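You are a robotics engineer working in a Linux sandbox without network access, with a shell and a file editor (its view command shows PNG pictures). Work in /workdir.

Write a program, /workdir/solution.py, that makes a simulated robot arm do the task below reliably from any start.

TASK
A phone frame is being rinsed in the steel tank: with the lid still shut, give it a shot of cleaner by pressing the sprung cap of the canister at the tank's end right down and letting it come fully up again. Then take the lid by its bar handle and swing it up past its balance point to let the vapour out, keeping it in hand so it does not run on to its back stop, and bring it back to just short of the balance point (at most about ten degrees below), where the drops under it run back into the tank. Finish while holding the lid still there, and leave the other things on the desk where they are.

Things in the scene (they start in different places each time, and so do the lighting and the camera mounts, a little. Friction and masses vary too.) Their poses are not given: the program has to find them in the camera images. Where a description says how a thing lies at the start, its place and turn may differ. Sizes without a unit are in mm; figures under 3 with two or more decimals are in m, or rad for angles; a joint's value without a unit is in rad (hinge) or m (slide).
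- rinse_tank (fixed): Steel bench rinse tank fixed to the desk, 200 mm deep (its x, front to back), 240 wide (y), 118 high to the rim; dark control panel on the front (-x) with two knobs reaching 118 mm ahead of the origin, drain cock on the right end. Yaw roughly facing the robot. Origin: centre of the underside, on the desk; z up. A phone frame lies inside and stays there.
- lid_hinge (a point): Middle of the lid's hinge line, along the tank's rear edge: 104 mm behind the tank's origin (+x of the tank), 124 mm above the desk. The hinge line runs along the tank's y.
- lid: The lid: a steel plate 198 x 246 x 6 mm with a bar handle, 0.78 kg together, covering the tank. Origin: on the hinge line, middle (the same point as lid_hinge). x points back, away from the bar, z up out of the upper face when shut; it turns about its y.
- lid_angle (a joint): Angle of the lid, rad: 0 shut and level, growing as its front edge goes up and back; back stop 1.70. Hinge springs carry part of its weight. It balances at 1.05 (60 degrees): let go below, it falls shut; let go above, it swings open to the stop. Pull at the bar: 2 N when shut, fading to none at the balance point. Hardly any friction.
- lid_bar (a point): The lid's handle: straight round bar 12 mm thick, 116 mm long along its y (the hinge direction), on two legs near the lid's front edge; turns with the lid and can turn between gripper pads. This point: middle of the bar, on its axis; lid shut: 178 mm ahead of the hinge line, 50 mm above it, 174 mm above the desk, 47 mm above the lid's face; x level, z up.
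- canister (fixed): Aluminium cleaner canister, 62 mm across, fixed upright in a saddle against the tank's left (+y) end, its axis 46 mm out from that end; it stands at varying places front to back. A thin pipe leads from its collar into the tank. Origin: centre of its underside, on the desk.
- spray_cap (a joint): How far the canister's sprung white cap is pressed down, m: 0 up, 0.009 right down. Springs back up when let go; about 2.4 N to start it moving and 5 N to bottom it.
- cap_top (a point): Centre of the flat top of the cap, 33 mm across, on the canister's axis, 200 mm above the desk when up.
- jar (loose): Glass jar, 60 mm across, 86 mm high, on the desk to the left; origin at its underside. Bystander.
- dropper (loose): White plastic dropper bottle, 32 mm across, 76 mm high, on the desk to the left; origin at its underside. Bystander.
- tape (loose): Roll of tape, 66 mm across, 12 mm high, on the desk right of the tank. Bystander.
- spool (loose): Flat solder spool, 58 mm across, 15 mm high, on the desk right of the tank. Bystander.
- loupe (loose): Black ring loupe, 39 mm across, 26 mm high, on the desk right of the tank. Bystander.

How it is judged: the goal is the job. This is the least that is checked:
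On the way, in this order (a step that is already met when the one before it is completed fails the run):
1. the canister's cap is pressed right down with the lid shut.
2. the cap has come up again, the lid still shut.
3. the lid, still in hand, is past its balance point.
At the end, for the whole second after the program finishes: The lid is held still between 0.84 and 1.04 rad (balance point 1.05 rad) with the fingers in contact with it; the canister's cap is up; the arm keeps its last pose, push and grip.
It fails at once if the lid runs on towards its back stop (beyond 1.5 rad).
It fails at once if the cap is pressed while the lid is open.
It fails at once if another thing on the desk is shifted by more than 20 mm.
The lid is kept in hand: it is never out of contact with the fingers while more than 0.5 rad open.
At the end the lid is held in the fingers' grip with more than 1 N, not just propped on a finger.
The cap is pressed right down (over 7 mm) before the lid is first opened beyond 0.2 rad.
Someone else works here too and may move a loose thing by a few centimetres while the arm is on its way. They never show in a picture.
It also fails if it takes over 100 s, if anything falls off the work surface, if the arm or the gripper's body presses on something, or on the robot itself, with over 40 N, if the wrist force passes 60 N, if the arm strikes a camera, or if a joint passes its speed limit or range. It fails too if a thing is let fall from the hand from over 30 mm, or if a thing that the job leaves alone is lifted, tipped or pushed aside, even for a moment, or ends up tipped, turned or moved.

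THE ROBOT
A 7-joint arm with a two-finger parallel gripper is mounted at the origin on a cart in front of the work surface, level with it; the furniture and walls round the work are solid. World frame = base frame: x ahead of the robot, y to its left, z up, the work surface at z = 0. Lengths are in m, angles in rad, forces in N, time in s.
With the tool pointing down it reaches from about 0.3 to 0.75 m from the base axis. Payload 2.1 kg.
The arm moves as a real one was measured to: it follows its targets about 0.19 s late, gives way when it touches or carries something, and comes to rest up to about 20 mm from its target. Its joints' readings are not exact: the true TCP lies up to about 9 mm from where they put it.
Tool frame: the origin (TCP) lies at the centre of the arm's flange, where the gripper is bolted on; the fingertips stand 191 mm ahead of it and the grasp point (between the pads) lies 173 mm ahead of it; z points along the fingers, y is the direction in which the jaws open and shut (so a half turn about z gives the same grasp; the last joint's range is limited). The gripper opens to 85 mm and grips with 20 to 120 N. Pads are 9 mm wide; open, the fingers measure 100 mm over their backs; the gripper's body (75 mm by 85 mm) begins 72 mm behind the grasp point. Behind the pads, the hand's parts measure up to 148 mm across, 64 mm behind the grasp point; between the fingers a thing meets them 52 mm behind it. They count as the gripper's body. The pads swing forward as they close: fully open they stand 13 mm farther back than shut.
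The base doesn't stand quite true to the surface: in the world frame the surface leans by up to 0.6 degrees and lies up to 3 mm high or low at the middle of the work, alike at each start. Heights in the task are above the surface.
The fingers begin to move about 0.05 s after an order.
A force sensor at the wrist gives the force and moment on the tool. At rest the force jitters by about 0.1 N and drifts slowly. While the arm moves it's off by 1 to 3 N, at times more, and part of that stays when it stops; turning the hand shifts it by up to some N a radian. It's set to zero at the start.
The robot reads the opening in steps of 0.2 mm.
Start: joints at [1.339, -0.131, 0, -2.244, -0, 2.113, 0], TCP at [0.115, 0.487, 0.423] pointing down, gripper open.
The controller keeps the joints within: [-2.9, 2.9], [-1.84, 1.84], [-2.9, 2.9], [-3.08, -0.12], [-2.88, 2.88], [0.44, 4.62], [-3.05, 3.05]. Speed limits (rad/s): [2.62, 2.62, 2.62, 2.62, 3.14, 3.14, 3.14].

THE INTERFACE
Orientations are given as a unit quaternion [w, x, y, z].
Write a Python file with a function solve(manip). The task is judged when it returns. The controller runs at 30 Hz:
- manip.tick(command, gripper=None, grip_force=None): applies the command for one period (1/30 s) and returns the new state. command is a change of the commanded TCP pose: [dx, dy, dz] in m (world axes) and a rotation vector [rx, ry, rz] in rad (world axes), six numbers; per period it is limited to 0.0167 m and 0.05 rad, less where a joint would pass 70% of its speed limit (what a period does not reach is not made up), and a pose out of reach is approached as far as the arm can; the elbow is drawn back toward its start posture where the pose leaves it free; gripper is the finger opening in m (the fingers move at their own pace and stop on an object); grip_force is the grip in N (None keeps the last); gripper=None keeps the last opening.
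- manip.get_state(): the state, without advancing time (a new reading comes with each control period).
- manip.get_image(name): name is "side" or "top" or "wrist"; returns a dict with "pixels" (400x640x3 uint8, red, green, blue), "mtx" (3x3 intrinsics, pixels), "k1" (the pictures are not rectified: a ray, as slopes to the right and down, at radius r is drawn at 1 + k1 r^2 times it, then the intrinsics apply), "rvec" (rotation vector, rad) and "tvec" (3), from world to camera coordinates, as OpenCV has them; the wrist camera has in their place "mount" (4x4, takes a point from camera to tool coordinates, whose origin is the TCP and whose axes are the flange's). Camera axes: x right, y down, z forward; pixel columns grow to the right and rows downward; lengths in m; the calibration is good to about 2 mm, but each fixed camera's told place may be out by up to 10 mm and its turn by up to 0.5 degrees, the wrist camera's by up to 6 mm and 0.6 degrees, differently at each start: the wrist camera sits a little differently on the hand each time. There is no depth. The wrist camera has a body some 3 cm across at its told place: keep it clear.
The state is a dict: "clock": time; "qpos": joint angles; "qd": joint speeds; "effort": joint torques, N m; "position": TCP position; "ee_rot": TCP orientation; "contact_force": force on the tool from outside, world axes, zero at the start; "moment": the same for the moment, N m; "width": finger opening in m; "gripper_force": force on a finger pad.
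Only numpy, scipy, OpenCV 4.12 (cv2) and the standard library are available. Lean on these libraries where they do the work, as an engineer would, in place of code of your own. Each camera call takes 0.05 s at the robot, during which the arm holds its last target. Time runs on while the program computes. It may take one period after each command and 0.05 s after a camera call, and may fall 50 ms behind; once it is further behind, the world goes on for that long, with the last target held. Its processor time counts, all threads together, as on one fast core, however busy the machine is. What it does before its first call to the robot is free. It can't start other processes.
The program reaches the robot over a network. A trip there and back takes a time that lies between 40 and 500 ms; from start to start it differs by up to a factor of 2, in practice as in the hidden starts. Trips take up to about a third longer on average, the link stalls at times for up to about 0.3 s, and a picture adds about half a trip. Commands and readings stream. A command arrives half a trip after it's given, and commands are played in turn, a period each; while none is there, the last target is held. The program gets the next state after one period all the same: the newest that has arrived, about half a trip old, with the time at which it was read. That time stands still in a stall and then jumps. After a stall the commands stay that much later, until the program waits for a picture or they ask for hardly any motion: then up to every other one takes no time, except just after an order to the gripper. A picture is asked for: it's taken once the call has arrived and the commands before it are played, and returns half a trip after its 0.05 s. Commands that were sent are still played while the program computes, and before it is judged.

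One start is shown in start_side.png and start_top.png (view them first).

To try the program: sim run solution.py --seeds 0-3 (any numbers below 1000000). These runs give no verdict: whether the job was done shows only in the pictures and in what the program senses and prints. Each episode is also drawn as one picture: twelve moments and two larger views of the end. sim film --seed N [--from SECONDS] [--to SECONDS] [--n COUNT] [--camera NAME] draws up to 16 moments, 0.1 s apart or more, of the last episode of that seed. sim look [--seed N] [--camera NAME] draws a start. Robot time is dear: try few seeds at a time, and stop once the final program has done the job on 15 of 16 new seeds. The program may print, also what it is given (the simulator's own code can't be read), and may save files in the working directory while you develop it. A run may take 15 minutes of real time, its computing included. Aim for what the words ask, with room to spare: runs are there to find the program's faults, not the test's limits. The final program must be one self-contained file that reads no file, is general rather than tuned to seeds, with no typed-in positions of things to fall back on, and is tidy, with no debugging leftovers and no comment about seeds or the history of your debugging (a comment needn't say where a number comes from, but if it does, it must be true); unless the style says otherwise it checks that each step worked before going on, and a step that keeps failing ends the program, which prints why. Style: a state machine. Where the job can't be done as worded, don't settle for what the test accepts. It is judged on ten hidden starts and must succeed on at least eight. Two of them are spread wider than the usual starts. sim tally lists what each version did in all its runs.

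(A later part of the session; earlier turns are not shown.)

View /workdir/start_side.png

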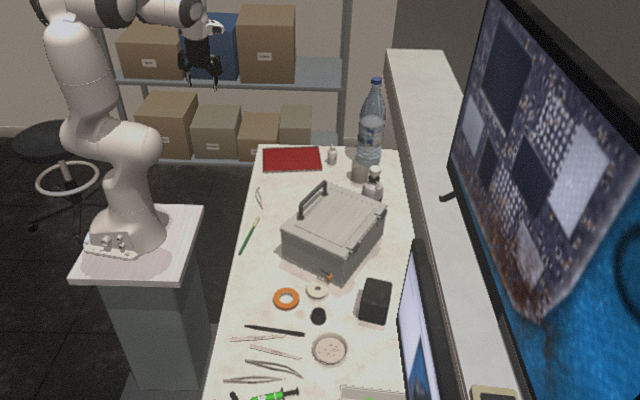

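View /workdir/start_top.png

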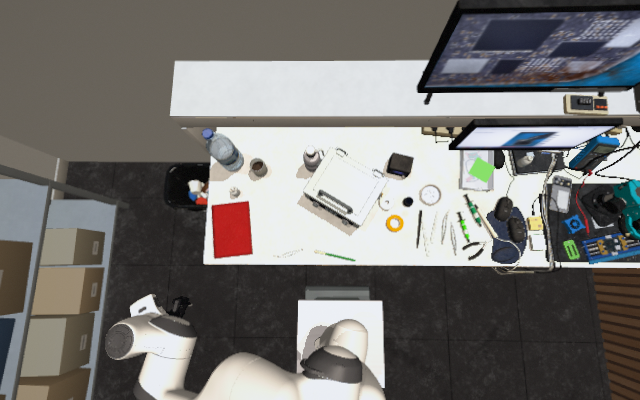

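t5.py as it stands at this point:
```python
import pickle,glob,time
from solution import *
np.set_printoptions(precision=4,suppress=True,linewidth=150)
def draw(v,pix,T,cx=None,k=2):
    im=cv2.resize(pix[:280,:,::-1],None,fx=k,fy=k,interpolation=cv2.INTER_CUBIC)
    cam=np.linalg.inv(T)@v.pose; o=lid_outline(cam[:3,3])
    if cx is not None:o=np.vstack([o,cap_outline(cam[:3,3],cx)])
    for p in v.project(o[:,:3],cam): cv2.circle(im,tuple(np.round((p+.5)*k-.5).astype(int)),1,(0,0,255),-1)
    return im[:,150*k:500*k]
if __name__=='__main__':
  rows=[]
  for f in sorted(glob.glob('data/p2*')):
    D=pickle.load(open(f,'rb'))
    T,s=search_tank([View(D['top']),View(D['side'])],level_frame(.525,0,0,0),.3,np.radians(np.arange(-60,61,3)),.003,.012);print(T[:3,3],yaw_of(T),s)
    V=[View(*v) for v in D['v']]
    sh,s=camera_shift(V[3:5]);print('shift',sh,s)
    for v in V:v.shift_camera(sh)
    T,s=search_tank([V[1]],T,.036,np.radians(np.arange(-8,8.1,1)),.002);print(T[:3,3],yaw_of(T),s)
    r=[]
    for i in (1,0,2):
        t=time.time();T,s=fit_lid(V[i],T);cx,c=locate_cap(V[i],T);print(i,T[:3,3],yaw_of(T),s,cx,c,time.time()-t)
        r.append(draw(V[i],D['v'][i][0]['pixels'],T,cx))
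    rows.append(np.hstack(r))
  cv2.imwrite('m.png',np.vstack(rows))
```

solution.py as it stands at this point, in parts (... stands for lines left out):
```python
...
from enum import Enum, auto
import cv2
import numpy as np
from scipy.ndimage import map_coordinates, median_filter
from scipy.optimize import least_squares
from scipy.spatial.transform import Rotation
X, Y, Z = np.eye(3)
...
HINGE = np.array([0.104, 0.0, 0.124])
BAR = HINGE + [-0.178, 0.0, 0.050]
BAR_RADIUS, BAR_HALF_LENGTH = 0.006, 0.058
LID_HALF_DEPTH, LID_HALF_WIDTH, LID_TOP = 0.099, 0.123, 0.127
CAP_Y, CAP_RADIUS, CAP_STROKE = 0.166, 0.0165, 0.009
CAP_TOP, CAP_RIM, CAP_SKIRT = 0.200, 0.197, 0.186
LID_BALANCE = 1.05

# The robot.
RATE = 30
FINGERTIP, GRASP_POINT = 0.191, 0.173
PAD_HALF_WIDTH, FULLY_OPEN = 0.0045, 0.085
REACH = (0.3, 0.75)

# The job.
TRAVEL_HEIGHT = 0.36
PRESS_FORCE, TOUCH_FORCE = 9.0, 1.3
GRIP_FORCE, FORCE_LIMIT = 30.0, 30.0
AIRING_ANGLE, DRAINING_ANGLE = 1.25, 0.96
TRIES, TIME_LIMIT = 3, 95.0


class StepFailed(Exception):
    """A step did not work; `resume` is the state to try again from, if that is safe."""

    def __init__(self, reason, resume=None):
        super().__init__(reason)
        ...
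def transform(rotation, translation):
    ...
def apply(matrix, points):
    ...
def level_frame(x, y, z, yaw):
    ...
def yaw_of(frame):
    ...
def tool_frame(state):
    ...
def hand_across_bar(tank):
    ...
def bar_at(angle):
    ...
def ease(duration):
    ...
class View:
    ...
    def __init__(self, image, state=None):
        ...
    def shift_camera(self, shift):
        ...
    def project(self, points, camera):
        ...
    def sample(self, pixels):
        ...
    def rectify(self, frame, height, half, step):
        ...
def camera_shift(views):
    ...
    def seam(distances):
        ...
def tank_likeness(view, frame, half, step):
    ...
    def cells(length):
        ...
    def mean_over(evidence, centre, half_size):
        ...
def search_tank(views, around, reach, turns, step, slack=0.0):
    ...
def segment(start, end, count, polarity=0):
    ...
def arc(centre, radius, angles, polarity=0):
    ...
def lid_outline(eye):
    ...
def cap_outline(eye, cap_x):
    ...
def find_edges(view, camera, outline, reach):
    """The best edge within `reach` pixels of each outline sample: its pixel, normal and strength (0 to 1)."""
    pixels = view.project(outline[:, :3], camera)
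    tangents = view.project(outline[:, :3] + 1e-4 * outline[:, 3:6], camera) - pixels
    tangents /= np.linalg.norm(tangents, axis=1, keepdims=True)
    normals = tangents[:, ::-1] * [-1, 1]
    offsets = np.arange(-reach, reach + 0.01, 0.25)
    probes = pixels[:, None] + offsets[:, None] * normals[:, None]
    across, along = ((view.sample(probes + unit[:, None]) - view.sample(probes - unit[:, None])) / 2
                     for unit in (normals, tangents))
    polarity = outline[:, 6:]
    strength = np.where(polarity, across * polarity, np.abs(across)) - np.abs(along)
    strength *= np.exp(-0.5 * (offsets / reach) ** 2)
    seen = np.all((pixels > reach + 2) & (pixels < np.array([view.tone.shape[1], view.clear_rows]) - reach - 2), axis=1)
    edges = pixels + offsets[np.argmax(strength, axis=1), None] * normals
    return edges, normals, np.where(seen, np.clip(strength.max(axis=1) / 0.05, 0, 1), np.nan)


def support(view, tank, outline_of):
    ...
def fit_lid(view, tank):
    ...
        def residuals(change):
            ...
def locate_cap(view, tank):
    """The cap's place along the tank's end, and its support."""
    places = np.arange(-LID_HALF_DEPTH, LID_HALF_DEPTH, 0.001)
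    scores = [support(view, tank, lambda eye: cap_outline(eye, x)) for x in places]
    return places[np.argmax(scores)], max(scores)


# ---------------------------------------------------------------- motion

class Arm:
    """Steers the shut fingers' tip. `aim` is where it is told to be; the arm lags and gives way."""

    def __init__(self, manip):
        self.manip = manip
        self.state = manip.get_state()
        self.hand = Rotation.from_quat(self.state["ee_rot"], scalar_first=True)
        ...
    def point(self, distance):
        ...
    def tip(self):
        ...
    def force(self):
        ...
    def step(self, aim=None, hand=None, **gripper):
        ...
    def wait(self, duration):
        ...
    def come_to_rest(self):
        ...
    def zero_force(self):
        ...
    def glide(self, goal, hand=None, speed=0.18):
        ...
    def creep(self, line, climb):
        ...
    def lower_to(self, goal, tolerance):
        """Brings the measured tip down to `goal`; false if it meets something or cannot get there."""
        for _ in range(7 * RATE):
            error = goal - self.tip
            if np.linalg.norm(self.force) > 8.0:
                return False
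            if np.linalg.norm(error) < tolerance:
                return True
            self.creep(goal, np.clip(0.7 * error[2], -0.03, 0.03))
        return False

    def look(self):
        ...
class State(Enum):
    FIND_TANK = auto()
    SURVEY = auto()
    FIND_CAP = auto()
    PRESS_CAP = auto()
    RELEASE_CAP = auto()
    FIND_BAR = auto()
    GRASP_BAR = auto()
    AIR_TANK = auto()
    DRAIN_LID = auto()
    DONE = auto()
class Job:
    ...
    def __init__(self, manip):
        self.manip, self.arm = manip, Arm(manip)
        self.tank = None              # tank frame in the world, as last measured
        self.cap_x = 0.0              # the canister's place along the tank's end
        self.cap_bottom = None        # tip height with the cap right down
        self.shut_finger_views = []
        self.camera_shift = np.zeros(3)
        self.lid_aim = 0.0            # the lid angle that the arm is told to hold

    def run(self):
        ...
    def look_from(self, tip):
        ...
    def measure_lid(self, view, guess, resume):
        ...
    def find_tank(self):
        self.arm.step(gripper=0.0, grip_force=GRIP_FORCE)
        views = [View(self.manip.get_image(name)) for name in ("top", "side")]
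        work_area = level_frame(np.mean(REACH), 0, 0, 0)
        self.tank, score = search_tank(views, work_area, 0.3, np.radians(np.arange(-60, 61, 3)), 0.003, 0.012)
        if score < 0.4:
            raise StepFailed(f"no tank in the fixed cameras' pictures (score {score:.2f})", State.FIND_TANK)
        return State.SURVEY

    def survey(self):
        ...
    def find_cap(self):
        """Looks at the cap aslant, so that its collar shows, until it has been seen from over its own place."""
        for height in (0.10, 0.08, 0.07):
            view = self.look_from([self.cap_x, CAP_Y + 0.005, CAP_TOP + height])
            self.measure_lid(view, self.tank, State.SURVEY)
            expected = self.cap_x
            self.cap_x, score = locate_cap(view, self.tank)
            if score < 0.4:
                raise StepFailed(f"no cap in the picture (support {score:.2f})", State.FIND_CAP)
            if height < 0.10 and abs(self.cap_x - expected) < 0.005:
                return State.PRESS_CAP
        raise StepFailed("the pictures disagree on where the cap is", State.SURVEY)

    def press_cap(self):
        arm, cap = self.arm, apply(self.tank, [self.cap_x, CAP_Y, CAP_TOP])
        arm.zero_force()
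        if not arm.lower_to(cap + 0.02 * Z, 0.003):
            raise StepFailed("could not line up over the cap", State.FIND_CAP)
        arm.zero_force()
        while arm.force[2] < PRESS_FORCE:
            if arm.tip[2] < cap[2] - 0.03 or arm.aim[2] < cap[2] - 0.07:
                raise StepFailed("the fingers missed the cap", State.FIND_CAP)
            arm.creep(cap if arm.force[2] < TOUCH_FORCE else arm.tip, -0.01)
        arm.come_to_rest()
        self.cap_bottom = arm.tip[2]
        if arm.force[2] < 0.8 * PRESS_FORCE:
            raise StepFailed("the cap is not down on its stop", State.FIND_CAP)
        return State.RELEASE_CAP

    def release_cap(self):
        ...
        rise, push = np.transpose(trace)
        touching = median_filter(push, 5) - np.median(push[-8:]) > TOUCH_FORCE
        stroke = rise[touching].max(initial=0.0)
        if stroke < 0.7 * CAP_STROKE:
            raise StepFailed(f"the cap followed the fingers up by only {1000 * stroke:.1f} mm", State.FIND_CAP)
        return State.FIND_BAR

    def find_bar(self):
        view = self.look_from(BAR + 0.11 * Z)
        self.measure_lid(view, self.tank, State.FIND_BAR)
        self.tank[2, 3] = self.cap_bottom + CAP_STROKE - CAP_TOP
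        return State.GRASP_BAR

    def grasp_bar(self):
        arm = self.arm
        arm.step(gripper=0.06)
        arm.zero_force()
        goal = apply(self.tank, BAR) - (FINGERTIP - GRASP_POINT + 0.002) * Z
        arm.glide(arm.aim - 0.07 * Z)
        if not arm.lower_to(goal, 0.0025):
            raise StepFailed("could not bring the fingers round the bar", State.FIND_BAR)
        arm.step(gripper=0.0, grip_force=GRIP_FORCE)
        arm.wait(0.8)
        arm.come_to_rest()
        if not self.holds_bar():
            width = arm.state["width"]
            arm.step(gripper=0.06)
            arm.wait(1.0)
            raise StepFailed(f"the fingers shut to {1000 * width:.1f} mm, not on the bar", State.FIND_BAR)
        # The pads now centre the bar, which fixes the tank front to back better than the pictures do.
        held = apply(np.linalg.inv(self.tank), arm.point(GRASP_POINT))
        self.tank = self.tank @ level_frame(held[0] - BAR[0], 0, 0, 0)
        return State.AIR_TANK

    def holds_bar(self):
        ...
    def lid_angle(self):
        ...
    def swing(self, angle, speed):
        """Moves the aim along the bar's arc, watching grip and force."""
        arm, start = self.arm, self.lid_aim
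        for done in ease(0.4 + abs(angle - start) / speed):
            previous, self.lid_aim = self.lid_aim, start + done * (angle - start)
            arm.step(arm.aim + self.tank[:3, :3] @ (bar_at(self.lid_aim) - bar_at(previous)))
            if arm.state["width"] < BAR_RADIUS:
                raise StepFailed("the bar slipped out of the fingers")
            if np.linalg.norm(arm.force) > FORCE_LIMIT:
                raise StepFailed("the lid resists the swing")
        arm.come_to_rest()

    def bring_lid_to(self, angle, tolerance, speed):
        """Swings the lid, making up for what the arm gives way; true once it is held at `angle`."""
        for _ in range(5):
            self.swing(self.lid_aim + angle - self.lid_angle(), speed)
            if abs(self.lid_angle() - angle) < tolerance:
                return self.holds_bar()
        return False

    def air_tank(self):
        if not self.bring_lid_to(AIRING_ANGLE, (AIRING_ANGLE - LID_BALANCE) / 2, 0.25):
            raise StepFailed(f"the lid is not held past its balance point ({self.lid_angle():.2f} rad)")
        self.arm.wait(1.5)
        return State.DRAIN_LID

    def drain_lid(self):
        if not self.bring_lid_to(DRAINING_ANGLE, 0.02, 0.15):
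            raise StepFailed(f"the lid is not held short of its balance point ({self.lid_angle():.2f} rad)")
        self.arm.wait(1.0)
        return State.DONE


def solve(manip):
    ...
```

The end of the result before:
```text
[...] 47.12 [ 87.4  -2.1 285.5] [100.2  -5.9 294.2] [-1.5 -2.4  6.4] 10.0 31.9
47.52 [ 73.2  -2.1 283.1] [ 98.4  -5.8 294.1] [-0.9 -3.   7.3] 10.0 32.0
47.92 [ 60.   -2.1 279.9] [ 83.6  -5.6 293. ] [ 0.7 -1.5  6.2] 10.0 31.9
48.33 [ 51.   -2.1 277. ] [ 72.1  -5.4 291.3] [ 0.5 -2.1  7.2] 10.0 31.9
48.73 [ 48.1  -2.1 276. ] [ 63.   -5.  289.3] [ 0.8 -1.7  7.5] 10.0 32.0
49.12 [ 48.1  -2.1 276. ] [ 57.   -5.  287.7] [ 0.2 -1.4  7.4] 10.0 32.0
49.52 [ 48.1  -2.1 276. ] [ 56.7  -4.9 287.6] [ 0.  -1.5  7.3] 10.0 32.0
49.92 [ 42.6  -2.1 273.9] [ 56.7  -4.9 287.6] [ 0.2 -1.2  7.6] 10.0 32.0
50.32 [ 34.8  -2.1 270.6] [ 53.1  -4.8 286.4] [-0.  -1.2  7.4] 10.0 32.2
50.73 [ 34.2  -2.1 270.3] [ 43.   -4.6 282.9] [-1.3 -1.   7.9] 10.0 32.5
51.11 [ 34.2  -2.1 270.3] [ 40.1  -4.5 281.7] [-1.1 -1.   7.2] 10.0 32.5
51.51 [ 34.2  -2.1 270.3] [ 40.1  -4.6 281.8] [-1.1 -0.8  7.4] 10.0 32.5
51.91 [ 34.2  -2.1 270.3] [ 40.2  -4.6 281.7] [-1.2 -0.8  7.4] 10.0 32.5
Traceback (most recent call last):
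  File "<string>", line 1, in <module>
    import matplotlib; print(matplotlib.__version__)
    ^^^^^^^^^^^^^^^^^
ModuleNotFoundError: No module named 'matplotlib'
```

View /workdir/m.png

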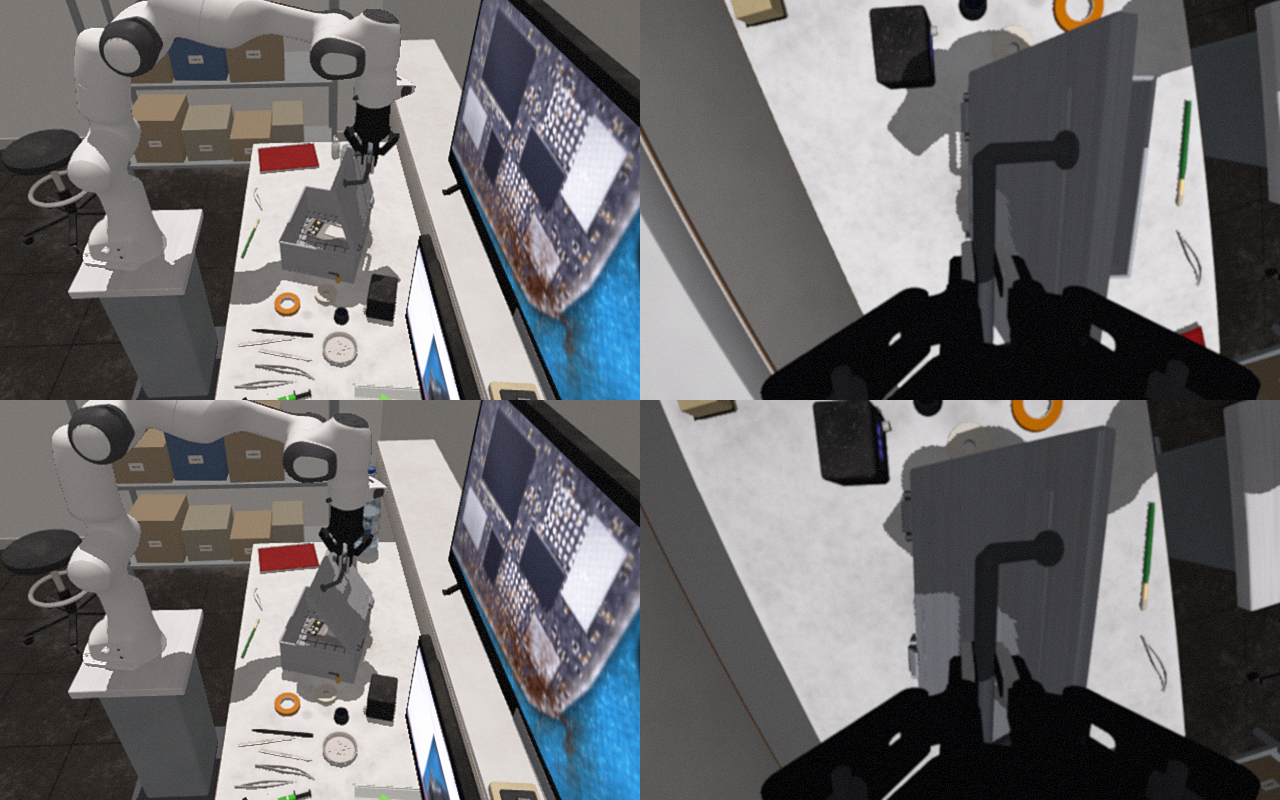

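```bash
cd /workdir; cat > t7.py <<'E'
import sys
from t5 import *
def lidT(a): return level_frame(*HINGE,0)@transform(Rotation.from_rotvec(a*Y),[0,0,0])@level_frame(*-HINGE,0)
def dr(im,v,T,c,k=3):
    cam=np.linalg.inv(T)@v.pose
    im=cv2.resize(im[...,::-1],None,fx=k,fy=k,interpolation=cv2.INTER_CUBIC)
    for p in v.project(lid_outline(cam[:3,3])[::2,:3],cam): cv2.circle(im,tuple(np.round((p+.5)*k-.5).astype(int)),1,(0,0,255),-1)
    return im[110*k:290*k,260*k:420*k]
rows=[];wr=[]
for f in sorted(glob.glob('data/r_*'))[-int(sys.argv[1]):]:
    D=pickle.load(open(f,'rb')); s0=[i for n,i in D['ims'] if n=='side'][-1]; v=View(s0)
    T=D['tank'].copy();T[2,3]=0
    T,_=search_tank([v],T,.03,[0],.002); T,s=fit_lid(v,T); out=[]
    r=[]
    for k in('air','end'):
        if k not in D: continue
        v=View(D[k][0]['side']); A=np.arange(.6,1.6,.005); S=[support(v,T@lidT(a),lid_outline) for a in A]; a=A[np.argmax(S)]
        out.append(f'{k}: arm {D[k][1]:.3f} side {a:.3f} ({max(S):.2f})'); r.append(dr(D[k][0]['side']['pixels'],v,T@lidT(a),0,2))
    M=dict(D['marks']); L=D['log']
    tr=np.array([(apply(tool_frame(s),FINGERTIP*Z)[2],(s['contact_force']-z)[2]) for a,z,s in L[M['press_cap']:M['find_bar']]])
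    i=np.argmin(tr[:,0]); top=tr[:i][median_filter(tr[:i,1],5)>1.3,0].max(); up=tr[i:][median_filter(tr[i:,1],5)>1.3,0].max()
    print(f[-8:-4],D['tank'][:2,3].round(3),round(yaw_of(D['tank']),2),*out,f'| down {1e3*(top-tr[i,0]):.1f} up {1e3*(up-tr[i,0]):.1f} Fmax {tr[:,1].max():.1f}','| z touch-vision',round(1e3*(D['tank'][2,3]-D['fits'][-2][2][2,3]),1),'dx grasp',round(1e3*(np.linalg.inv(D['fits'][-1][2])@D['tank'])[0,3],1))
    rows.append(np.vstack(r))
    wr.append(np.hstack([draw((lambda v,p:(setattr(v,'pose',p),v)[1])(View(D['ims'][i][1],L[0][2]),pose),D['ims'][i][1]['pixels'],T_,cx,1) for i,pose,T_,cx in [D['fits'][0]]+D['fits'][-3:]]+[cv2.resize(D['end'][0]['wrist']['pixels'][...,::-1],(448,280))]))
cv2.imwrite('m.png',np.hstack(rows)); cv2.imwrite('m0.png',np.vstack(wr))
E
python3 t7.py 1
python3 - <<'E'
from t5 import *
D=pickle.load(open(sorted(glob.glob('data/r_*'))[0],'rb'))
cv2.imwrite('m1.png',np.vstack([cv2.resize(D['ims'][i][1]['pixels'][...,::-1],None,fx=2,fy=2) for i in (0,1)]))
E
```

View /workdir/m.png

View /workdir/m1.png

```text
7248 [ 0.544 -0.035] -0.28 air: arm 1.275 side 1.240 (0.70) end: arm 0.948 side 0.905 (0.68) | down 9.6 up 9.3 Fmax 12.5 | z touch-vision 1.6 dx grasp -2.5
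```

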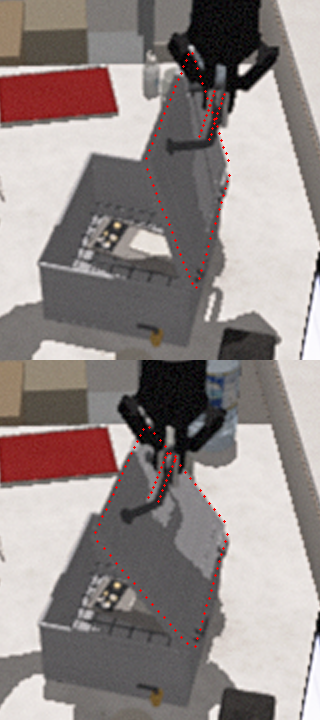

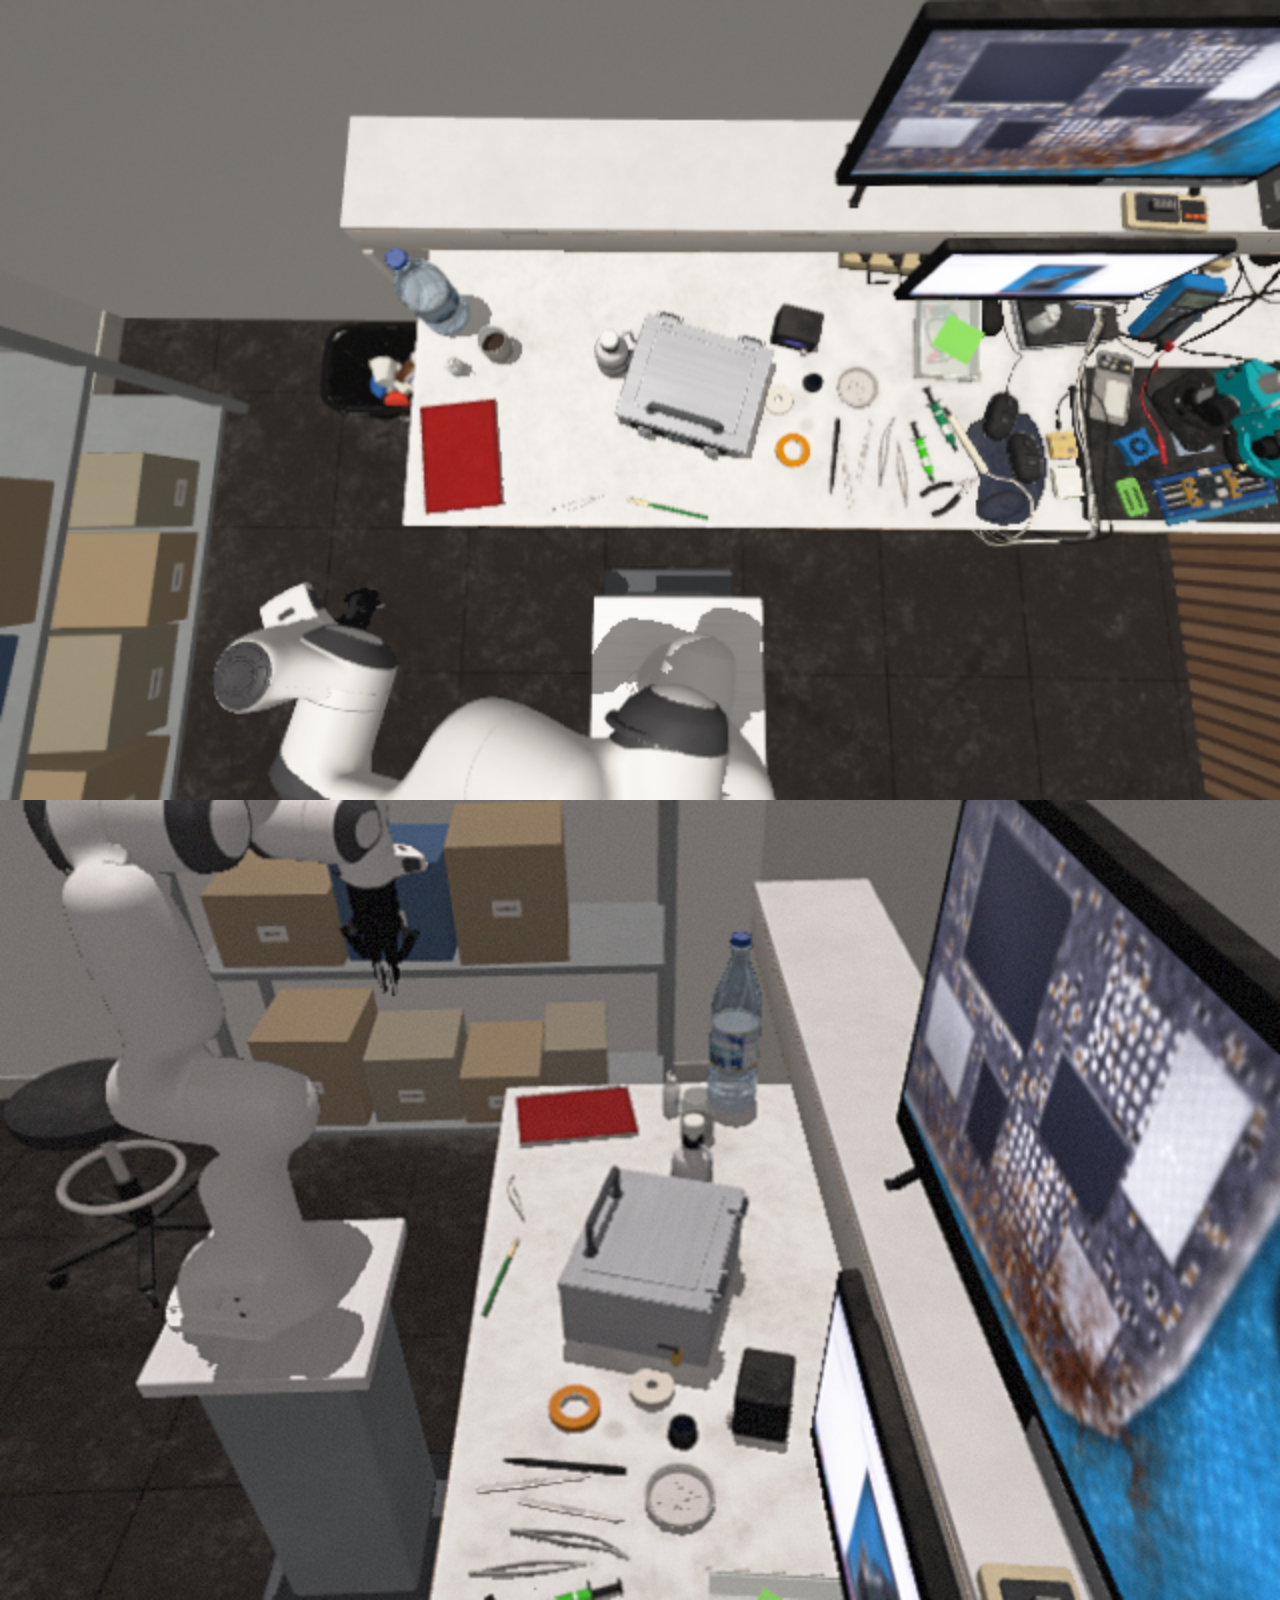

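```bash
cd /workdir; python3 - <<'E'
s=open('t7.py').read()
s=s.replace("rows=[];wr=[]","""def sil(eye):
    # silhouette of the plate as a box, plus the bar
    o=lid_outline(eye); parts=[o[o[:,6]!=0]]
    x,y=LID_HALF_DEPTH,LID_HALF_WIDTH
    for n,a,b in [(-X,[-x,-y+.01],[-x,y-.01]),(-Y,[-x+.01,-y],[x-.01,-y]),(Y,[-x+.01,y],[x-.01,y])]:
        z=LID_TOP-.006 if (eye-np.r_[a,LID_TOP])@n>0 else LID_TOP
        parts.append(segment([*a,z],[*b,z],32))
    return np.vstack(parts)
def wristangle(D,k):
    M=dict(D['marks']); st=D['log'][M['drain_lid']-1 if k=='air' else -1][2]
    v=View(D[k][0]['wrist'],st); v.shift_camera(D['shift']); a=D[k][1]
    T=D['tank']@lidT(a)
    for reach in(10,8,6,4,3,2,2):
        cam=np.linalg.inv(T)@v.pose; o=lid_outline(cam[:3,3]); e,n,w=find_edges(v,cam,o,reach)
        f=lambda c:transform(Rotation.from_rotvec(c[3:]),c[:3])
        c=least_squares(lambda c:np.r_[np.nan_to_num(w)*np.sum((v.project(apply(f(c),o[:,:3]),cam)-e)*n,1),c/.02],np.zeros(6),loss='soft_l1',f_scale=.5,x_scale=.003).x
        T=T@f(c)
    bar=apply(np.linalg.inv(tool_frame(st))@T,BAR)
    return f'wrist {np.arcsin(-T[2,0]):.3f} ({support(v,T,lid_outline):.2f}) barz {1e3*bar[2]:.0f}'
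rows=[];wr=[]""")
s=s.replace("T,s=fit_lid(v,T); out=[]","""out=[]
    for ax in (X,Y,X): T=max((T@level_frame(*d*ax,0) for d in np.arange(-.006,.0061,.0005)),key=lambda F:support(v,F,lambda e:sil(e)))""")
s=s.replace("support(v,T@lidT(a),lid_outline) for","support(v,T@lidT(a),sil) for").replace("({max(S):.2f})'","({max(S):.2f}) '+wristangle(D,k)").replace("v.project(lid_outline(cam[:3,3])[::2","v.project(sil(cam[:3,3])[::2")
open('t7.py','w').write(s)
E
python3 t7.py 1; sim run dev.py --seeds 1-3 | grep -v -e camera_shift -e search_tank; python3 t7.py 4
```

View /workdir/m0.png

```text
7248 [ 0.544 -0.035] -0.28 air: arm 1.275 side 1.255 (0.78) wrist 1.286 (0.87) barz 172 end: arm 0.948 side 0.900 (0.74) wrist 0.931 (0.84) barz 173 | down 9.6 up 9.3 Fmax 12.5 | z touch-vision 1.6 dx grasp -2.5
seed 1: ran (59.17 s, 0.7 s of it while the program computed)
  peaks (forces smoothed over 0.04 s; joint_speed as a share of its limit): {'wrist_N': 15.77, 'joint_speed': 0.24}
  printed:
    find_tank t 0.0 tip [-0.2539  0.5557  0.2298] F [0. 0. 0.] w 0.085466 0.0 ang 0.059
        fit_lid (array([0.5649, 0.0492, 0.0077]), np.float64(0.354), np.float64(0.93))
    survey t 8.6 tip [-0.0375  0.0743  0.3476] F [1.6 2.2 0.2] w 0.0 0.0 ang 0.767
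        fit_lid (array([0.5666, 0.0524, 0.0071]), np.float64(0.355), np.float64(0.94))
        locate_cap [-0.033  0.959]
        fit_lid (array([0.5661, 0.0535, 0.0073]), np.float64(0.36), np.float64(0.92))
        locate_cap [-0.032  0.974]
    find_cap t 14.6 tip [-0.0312  0.1686  0.276 ] F [ 1.9  2.4 -0.2] w 0.0 0.0 ang 0.627
    press_cap t 23.9 tip [-0.0312  0.1662  0.1909] F [-4.7 -1.7 15.2] w -0.0 7.4 ang 0.287
    release_cap t 28.8 tip [-0.026   0.1664  0.208 ] F [-0.1 -0.  -0.3] w 0.0 0.0 ang 0.391
        fit_lid (array([0.5614, 0.0489, 0.0067]), np.float64(0.358), np.float64(0.94))
    find_bar t 32.9 tip [-0.0596  0.0046  0.2789] F [-0.4  0.  -0. ] w 0.0 0.0 ang 0.539
    grasp_bar t 38.6 tip [-0.0743 -0.0013  0.15  ] F [-0.6 -0.2  2.4] w 0.010117000000000001 34.6 ang -0.031
    air_tank t 46.7 tip [ 0.0974 -0.0055  0.292 ] F [-1.5 -0.4  7. ] w 0.010117000000000001 32.0 ang 1.261
    drain_lid t 55.0 tip [ 0.0405 -0.0044  0.28  ] F [-0.2 -0.7  7.1] w 0.010117000000000001 32.1 ang 0.947
    Done: holding the lid at 0.95 rad.
seed 2: ran (57.52 s, 0.47 s of it while the program computed)
  peaks (forces smoothed over 0.04 s; joint_speed as a share of its limit): {'wrist_N': 15.05, 'joint_speed': 0.2}
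  printed:
    find_tank t 0.0 tip [-0.4844  0.321   0.2298] F [0. 0. 0.] w 0.085466 0.0 ang -0.066
        fit_lid (array([0.52  , 0.0603, 0.0055]), np.float64(-0.198), np.float64(0.91))
    survey t 8.1 tip [-0.024   0.0695  0.3498] F [-0.2  0.1  0.2] w 0.0 0.0 ang 0.813
        fit_lid (array([0.5211, 0.0639, 0.0037]), np.float64(-0.196), np.float64(0.93))
        locate_cap [-0.007  0.87 ]
        fit_lid (array([0.5215, 0.0643, 0.0035]), np.float64(-0.194), np.float64(0.92))
        locate_cap [-0.006  0.847]
    find_cap t 13.8 tip [-0.0086  0.1686  0.2786] F [-0.1 -0.4 -0. ] w 0.0 0.0 ang 0.72
    press_cap t 22.7 tip [-0.0057  0.1663  0.1958] F [-3.9 -1.9 14.4] w -0.0 7.1 ang 0.412
    release_cap t 27.5 tip [-0.0011  0.1697  0.2128] F [ 0.1 -0.4 -0.1] w 0.0 0.0 ang 0.519
        fit_lid (array([0.5188, 0.0614, 0.0032]), np.float64(-0.196), np.float64(0.95))
    find_bar t 32.1 tip [-0.0734  0.0073  0.2769] F [0.2 0.  0.1] w 0.0 0.0 ang 0.494
    grasp_bar t 37.6 tip [-0.0744 -0.0008  0.151 ] F [-3.1 -0.4  4.9] w 0.009966000000000001 35.1 ang -0.026
    air_tank t 45.8 tip [ 0.1026 -0.0053  0.2916] F [-1.4 -1.4  6.4] w 0.009966000000000001 32.8 ang 1.287
    drain_lid t 53.6 tip [ 0.0415 -0.0044  0.2794] F [-0.9  0.   7.2] w 0.009966000000000001 33.5 ang 0.951
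    Done: holding the lid at 0.95 rad.
seed 3: ran (55.65 s, 0.57 s of it while the program computed)
  peaks (forces smoothed over 0.04 s; joint_speed as a share of its limit): {'wrist_N': 14.17, 'joint_speed': 0.24}
  printed:
    find_tank t 0.0 tip [-0.2281  0.5289  0.2298] F [0. 0. 0.] w 0.085466 0.0 ang 0.083
        fit_lid (array([0.5017, 0.0593, 0.0094]), np.float64(0.342), np.float64(0.93))
    survey t 7.3 tip [-0.0355  0.0589  0.3463] F [-0.9  0.3 -0.2] w 0.0 0.0 ang 0.772
        fit_lid (array([0.503 , 0.0642, 0.0084]), np.float64(0.344), np.float64(0.91))
        locate_cap [-0.053  0.752]
        fit_lid (array([0.5024, 0.0651, 0.0092]), np.float64(0.347), np.float64(0.94))
        locate_cap [-0.052  0.718]
    find_cap t 12.6 tip [-0.0523  0.1692  0.2766] F [-0.6  0.3 -0.2] w 0.0 0.0 ang 0.557
    press_cap t 22.1 tip [-0.0515  0.1662  0.1884] F [-4.3 -2.2 13.2] w -0.0 6.6 ang 0.214
    release_cap t 26.6 tip [-0.0459  0.1669  0.2057] F [-0.2  0.2 -0.3] w 0.0 0.0 ang 0.313
        fit_lid (array([0.4995, 0.0598, 0.0076]), np.float64(0.343), np.float64(0.95))
    find_bar t 31.6 tip [-0.0641  0.0029  0.2833] F [-0.   0.5 -0.3] w 0.0 0.0 ang 0.538
    grasp_bar t 37.6 tip [-0.0744 -0.      0.1541] F [-2.3 -0.6  4.9] w 0.009966000000000001 34.9 ang -0.01
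    air_tank t 45.4 tip [ 0.0961 -0.0035  0.2956] F [-2.  -0.1  7.1] w 0.009966000000000001 32.4 ang 1.254
    drain_lid t 52.5 tip [ 0.0398 -0.0026  0.2834] F [-0.5 -0.9  7.2] w 0.009966000000000001 32.7 ang 0.95
    Done: holding the lid at 0.95 rad.
seed 1 drawn, picture: /workdir/pics/film_10_1.png
seed 2 drawn, picture: /workdir/pics/film_10_2.png
seed 3 drawn, picture: /workdir/pics/film_10_3.png
3 run
7248 [ 0.544 -0.035] -0.28 air: arm 1.275 side 1.255 (0.78) wrist 1.286 (0.87) barz 172 end: arm 0.948 side 0.900 (0.74) wrist 0.931 (0.84) barz 173 | down 9.6 up 9.3 Fmax 12.5 | z touch-vision 1.6 dx grasp -2.5
9132 [0.499 0.06 ] 0.34 air: arm 1.254 side 1.285 (0.87) wrist 1.264 (0.91) barz 172 end: arm 0.950 side 0.990 (0.76) wrist 0.957 (0.95) barz 174 | down 9.4 up 9.3 Fmax 13.5 | z touch-vision -2.6 dx grasp -0.6
2191 [0.517 0.062] -0.2 air: arm 1.287 side 1.315 (0.82) wrist 1.289 (0.96) barz 173 end: arm 0.951 side 0.930 (0.73) wrist 0.964 (0.97) barz 175 | down 9.6 up 9.5 Fmax 14.8 | z touch-vision 4.8 dx grasp -1.4
4568 [0.562 0.049] 0.36 air: arm 1.261 side 1.255 (0.89) wrist 1.278 (0.96) barz 169 end: arm 0.947 side 0.945 (0.87) wrist 0.963 (0.97) barz 172 | down 9.5 up 9.4 Fmax 15.2 | z touch-vision -0.1 dx grasp 0.9
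```

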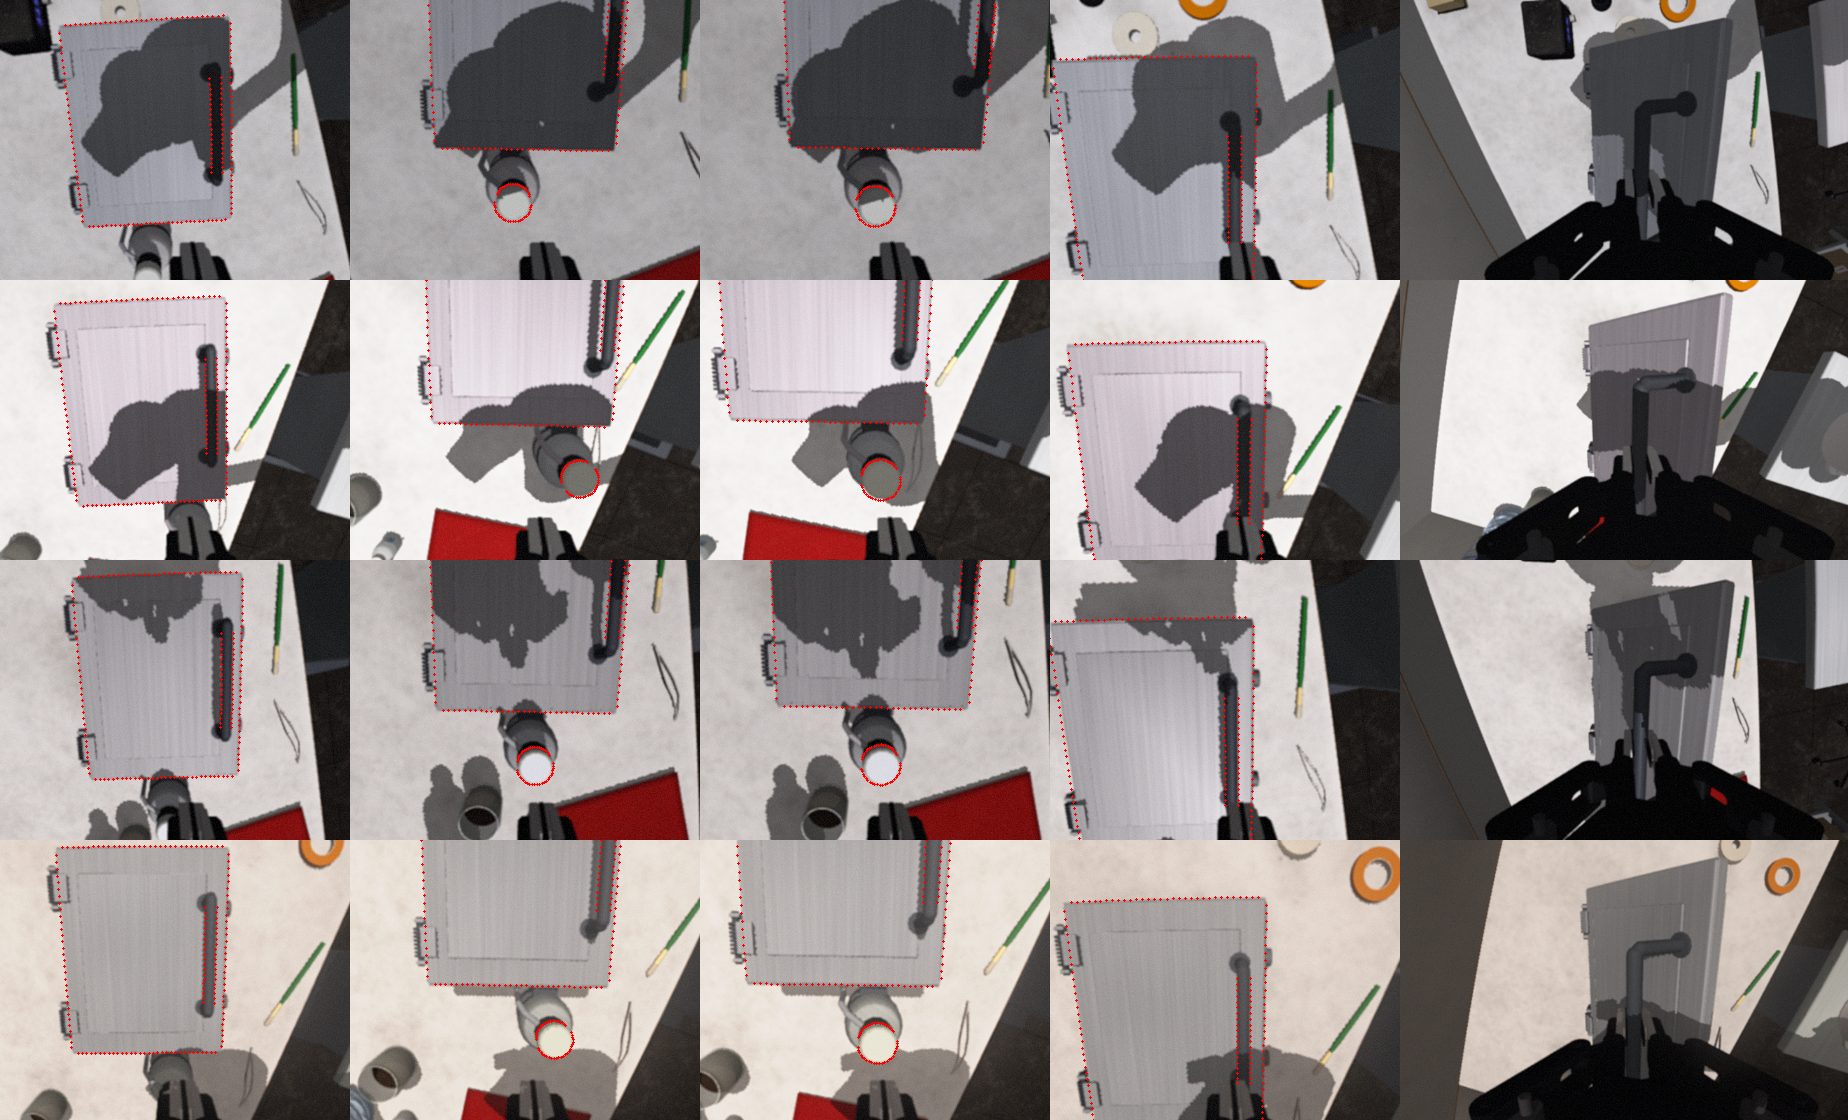

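```bash
cd /workdir; python3 - <<'E'
s=open('solution.py').read()
def rep(a,b,n=1):
    global s
    assert s.count(a)==n,(a,s.count(a)); s=s.replace(a,b)
rep("PAD_HALF_WIDTH, FULLY_OPEN = 0.0045, 0.085","PAD_HALF_WIDTH = 0.0045")
rep("""TRAVEL_HEIGHT = 0.36
PRESS_FORCE, TOUCH_FORCE = 9.0, 1.3
GRIP_FORCE, FORCE_LIMIT = 30.0, 30.0
AIRING_ANGLE, DRAINING_ANGLE = 1.25, 0.96
""","""TRAVEL_HEIGHT = 0.36
TOUCH_FORCE, PRESS_FORCE = 1.3, 9.0
OBSTACLE_FORCE, SWING_FORCE_LIMIT = 8.0, 30.0
GRIP_OPENING, GRIP_FORCE = 0.06, 30.0
AIRING_ANGLE, DRAINING_ANGLE = 1.25, 0.96
""")
rep("> FORCE_LIMIT","> SWING_FORCE_LIMIT"); rep("self.force) > 8.0","self.force) > OBSTACLE_FORCE"); rep("gripper=0.06","gripper=GRIP_OPENING",2)
rep("""    seen = np.all((pixels > reach + 2) & (pixels < np.array([view.tone.shape[1], view.clear_rows]) - reach - 2), axis=1)
""","""    size, margin = np.array([view.tone.shape[1], view.clear_rows]), reach + 2
    seen = np.all((pixels > margin) & (pixels < size - margin), axis=1)
""")
rep('''of each outline sample: its pixel, normal and strength (0 to 1)."""''','''of each outline sample.

    Returns its pixel, normal and strength (0 to 1, or NaN where the sample is out of sight).
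    """''')
rep("""        self.tank = None              # tank""","""        self.parking = np.append(self.arm.tip[:2], TRAVEL_HEIGHT)
        self.tank = None              # tank""")
rep("""        self.arm.step(gripper=0.0, grip_force=GRIP_FORCE)
        views =""","""        \"\"\"Searches the fixed cameras' pictures, with the arm out of their way.\"\"\"
        self.arm.step(gripper=0.0, grip_force=GRIP_FORCE)
        self.arm.glide(self.parking)
        views =""")
rep("""        for height in (0.10, 0.08, 0.07):
            view = self.look_from([self.cap_x, CAP_Y + 0.005, CAP_TOP + height])
            self.measure_lid(view, self.tank, State.SURVEY)
            expected = self.cap_x
            self.cap_x, score = locate_cap(view, self.tank)
            if score < 0.4:
                raise StepFailed(f"no cap in the picture (support {score:.2f})", State.FIND_CAP)
            if height < 0.10 and abs(self.cap_x - expected) < 0.005:
                return State.PRESS_CAP
""","""        sightings = []
        for height in (0.10, 0.08, 0.07):
            view = self.look_from([self.cap_x, CAP_Y + 0.005, CAP_TOP + height])
            self.measure_lid(view, self.tank, State.SURVEY)
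            place, score = locate_cap(view, self.tank)
            if score < 0.4:
                raise StepFailed(f"no cap in the picture (support {score:.2f})", State.SURVEY)
            self.cap_x = place
            if any(abs(place - earlier) < 0.005 for earlier in sightings):
                return State.PRESS_CAP
            sightings.append(place)
""")
rep("until it has been seen from over its own place.","until two pictures agree on its place.")
rep("""State.FIND_CAP)
        return State.FIND_BAR
""","""State.FIND_CAP)
        print(f"Cap pressed to its stop; it rose again by {1000 * stroke:.1f} mm.")
        return State.FIND_BAR
""")
rep("""    def find_bar(self):
""","""    def find_bar(self):
        \"\"\"Measures the lid from over the bar; the height is taken from the touch on the cap.\"\"\"
""")
rep("""        self.arm.wait(1.5)
""","""        print(f"Airing with the lid at {self.lid_angle():.2f} rad.")
        self.arm.wait(1.5)
""")
rep("""        if not self.bring_lid_to(DRAINING_ANGLE, 0.02, 0.15):
            raise StepFailed(f"the lid is not held short of its balance point ({self.lid_angle():.2f} rad)")
        self.arm.wait(1.0)
""","""        self.bring_lid_to(DRAINING_ANGLE, 0.02, 0.15)
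        self.arm.wait(1.0)
        if not self.holds_lid_at(DRAINING_ANGLE, 0.035):
            raise StepFailed(f"the lid is not held just short of balance ({self.lid_angle():.2f} rad)",
                             State.DRAIN_LID)
""")
rep("""gives way; true once it is held at `angle`.""","""gives way.""")
rep("""                return self.holds_bar()
        return False
""","""                return

    def holds_lid_at(self, angle, tolerance):
        return self.holds_bar() and abs(self.lid_angle() - angle) < tolerance
""")
rep("""        if not self.bring_lid_to(AIRING_ANGLE, (AIRING_ANGLE - LID_BALANCE) / 2, 0.25):
""","""        tolerance = (AIRING_ANGLE - LID_BALANCE) / 2
        self.bring_lid_to(AIRING_ANGLE, tolerance, 0.25)
        if not self.holds_lid_at(AIRING_ANGLE, tolerance):
""")
open('solution.py','w').write(s)
E
cat > t8.py <<'E'
from t5 import *
import sys
for f in sorted(glob.glob('data/r_*'))[-int(sys.argv[1]):]:
    D=pickle.load(open(f,'rb')); V=[View(D['ims'][i][1]) for i in(0,1)]; best=[0,0]
    for t in np.radians(np.arange(-60,61,3)):
        fr=level_frame(.525,0,0,t); sp=np.ones((9,9),np.uint8)
        m=cv2.blur(np.mean([cv2.dilate(tank_likeness(v,fr,147,.003),sp) for v in V],0),(9,9))[47:248,47:248]
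        c=apply(np.linalg.inv(fr),D['tank'][:3,3])[:2]/.003+100; yy,xx=np.mgrid[:201,:201]
        ok=(abs(xx-c[0])<12)&(abs(yy-c[1])<12)&(abs(t-yaw_of(D['tank']))<.14)
        best=[max(best[0],m[ok].max(initial=0)),max(best[1],m[~ok].max())]
    T,_=search_tank(V,level_frame(.525,0,0,0),.3,np.radians(np.arange(-60,61,3)),.003,.012); E=np.linalg.inv(D['fits'][0][2])@T
    print(np.round(best,2),(E[:2,3]*1e3).round(),np.degrees(yaw_of(E)).round(1))
E
python3 t8.py 4
sed -i 's/^EXTRA=True/EXTRA=False/' wrap.py; cat solution.py wrap.py > dev.py; sim run dev.py --seeds 100-103 | grep -v -e search_tank -e ' t [0-9]'; python3 t7.py 4
```

```text
[0.94 0.68] [-10.   4.] -2.2
[0.9 0.7] [-8. -3.] -1.6
[0.92 0.71] [-0. 11.] -0.7
[0.84 0.74] [-10.  13.] 0.7
seed 100: stopped at 42.61 s: the arm or the gripper's body pressed on something with over 40 N (gripper body on shelf_c0) (42.61 s, 0.52 s of it while the program computed)
  peaks (forces smoothed over 0.04 s; joint_speed as a share of its limit): {'wrist_N': 24.57, 'joint_speed': 0.3}
  printed:
        camera_shift (array([-0.0003, -0.0035,  0.    ]), 0.95)
        fit_lid (array([0.6019, 0.1047, 0.0083]), np.float64(-0.103), np.float64(0.93))
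        camera_shift (array([-0.0003, -0.0038,  0.    ]), 0.95)
        fit_lid (array([0.6039, 0.1073, 0.0077]), np.float64(-0.105), np.float64(0.88))
        locate_cap [0.026 0.933]
        camera_shift (array([-0.0003, -0.0038,  0.    ]), 0.95)
        fit_lid (array([0.6037, 0.1068, 0.0093]), np.float64(-0.106), np.float64(0.89))
        locate_cap [0.025 0.843]
    Cap pressed to its stop; it rose again by 9.7 mm.
        camera_shift (array([-0.0003, -0.0041,  0.    ]), 0.97)
        fit_lid (array([0.6014, 0.1052, 0.0061]), np.float64(-0.101), np.float64(0.94))
seed 101: ran (55.08 s, 0.44 s of it while the program computed)
  peaks (forces smoothed over 0.04 s; joint_speed as a share of its limit): {'wrist_N': 12.96, 'joint_speed': 0.19}
  printed:
        camera_shift (array([-0.0012, -0.0029,  0.    ]), 0.95)
        fit_lid (array([0.5608, 0.0983, 0.0072]), np.float64(-0.08), np.float64(0.87))
        camera_shift (array([-0.0015, -0.0027,  0.    ]), 0.94)
        fit_lid (array([0.5637, 0.1001, 0.0086]), np.float64(-0.085), np.float64(0.94))
        locate_cap [-0.034  0.997]
        camera_shift (array([-0.0015, -0.0029,  0.    ]), 0.97)
        fit_lid (array([0.564 , 0.1006, 0.0091]), np.float64(-0.084), np.float64(0.95))
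        locate_cap [-0.034  0.942]
    Cap pressed to its stop; it rose again by 9.4 mm.
        camera_shift (array([-0.0024, -0.0029,  0.    ]), 0.83)
        fit_lid (array([0.5603, 0.1009, 0.0084]), np.float64(-0.088), np.float64(0.92))
    Airing with the lid at 1.26 rad.
    Done: holding the lid at 0.95 rad.
seed 102: ran (56.73 s, 0.73 s of it while the program computed)
  peaks (forces smoothed over 0.04 s; joint_speed as a share of its limit): {'wrist_N': 15.19, 'joint_speed': 0.24}
  printed:
        camera_shift (array([-0.    ,  0.0044,  0.    ]), 0.95)
        fit_lid (array([0.4919, 0.0741, 0.002 ]), np.float64(0.307), np.float64(0.92))
        camera_shift (array([0.0003, 0.0041, 0.    ]), 0.95)
        fit_lid (array([0.4939, 0.0792, 0.0029]), np.float64(0.31), np.float64(0.9))
        locate_cap [0.001 0.702]
        camera_shift (array([-0.    ,  0.0044,  0.    ]), 0.95)
        fit_lid (array([0.4943, 0.0797, 0.0017]), np.float64(0.312), np.float64(0.93))
        locate_cap [0.    0.788]
    Cap pressed to its stop; it rose again by 9.5 mm.
        camera_shift (array([-0.    ,  0.0044,  0.    ]), 0.96)
        fit_lid (array([ 0.49  ,  0.075 , -0.0007]), np.float64(0.311), np.float64(0.96))
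    Airing with the lid at 1.26 rad.
    Done: holding the lid at 0.95 rad.
seed 103: ran (55.88 s, 0.91 s of it while the program computed)
  peaks (forces smoothed over 0.04 s; joint_speed as a share of its limit): {'wrist_N': 15.3, 'joint_speed': 0.22}
  printed:
        camera_shift (array([-0.0041, -0.0024,  0.    ]), 0.95)
        fit_lid (array([0.5044, 0.0977, 0.0073]), np.float64(0.211), np.float64(0.81))
        camera_shift (array([-0.0035, -0.0024,  0.    ]), 0.95)
        fit_lid (array([0.5052, 0.0997, 0.0084]), np.float64(0.214), np.float64(0.87))
        locate_cap [0.014 0.885]
        camera_shift (array([-0.0035, -0.0024,  0.    ]), 0.95)
        fit_lid (array([0.5052, 0.0998, 0.0064]), np.float64(0.206), np.float64(0.88))
        locate_cap [0.014 0.885]
    Cap pressed to its stop; it rose again by 9.5 mm.
        camera_shift (array([-0.0035, -0.0024,  0.    ]), 0.95)
        fit_lid (array([0.5019, 0.0952, 0.004 ]), np.float64(0.212), np.float64(0.92))
    Airing with the lid at 1.27 rad.
    Done: holding the lid at 0.95 rad.
seed 100 drawn, picture: /workdir/pics/film_14_100.png
seed 101 drawn, picture: /workdir/pics/film_14_101.png
seed 102 drawn, picture: /workdir/pics/film_14_102.png
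seed 103 drawn, picture: /workdir/pics/film_14_103.png
4 run
4568 [0.562 0.049] 0.36 air: arm 1.261 side 1.255 (0.89) wrist 1.278 (0.96) barz 169 end: arm 0.947 side 0.945 (0.87) wrist 0.963 (0.97) barz 172 | down 9.5 up 9.4 Fmax 15.2 | z touch-vision -0.1 dx grasp 0.9
4910 [0.491 0.075] 0.31 end: arm 0.947 side 0.945 (0.81) wrist 0.968 (0.96) barz 177 | down 9.5 up 9.5 Fmax 14.5 | z touch-vision 5.5 dx grasp 1.3
5897 [0.502 0.095] 0.21 end: arm 0.954 side 0.980 (0.89) wrist 0.968 (0.98) barz 175 | down 9.6 up 9.6 Fmax 14.7 | z touch-vision 1.5 dx grasp 0.1
7615 [0.558 0.101] -0.09 end: arm 0.950 side 0.915 (0.87) wrist 0.955 (0.96) barz 176 | down 9.6 up 9.5 Fmax 12.4 | z touch-vision -0.6 dx grasp -2.0
Traceback (most recent call last):
  File "/workdir/t7.py", line 45, in <module>
    cv2.imwrite('m.png',np.hstack(rows)); cv2.imwrite('m0.png',np.vstack(wr))
                        ~~~~~~~~~^^^^^^
ValueError: all the input array dimensions except for the concatenation axis must match exactly, but along dimension 0, the array at index 0 has size 720 and the array at index 1 has size 360
```

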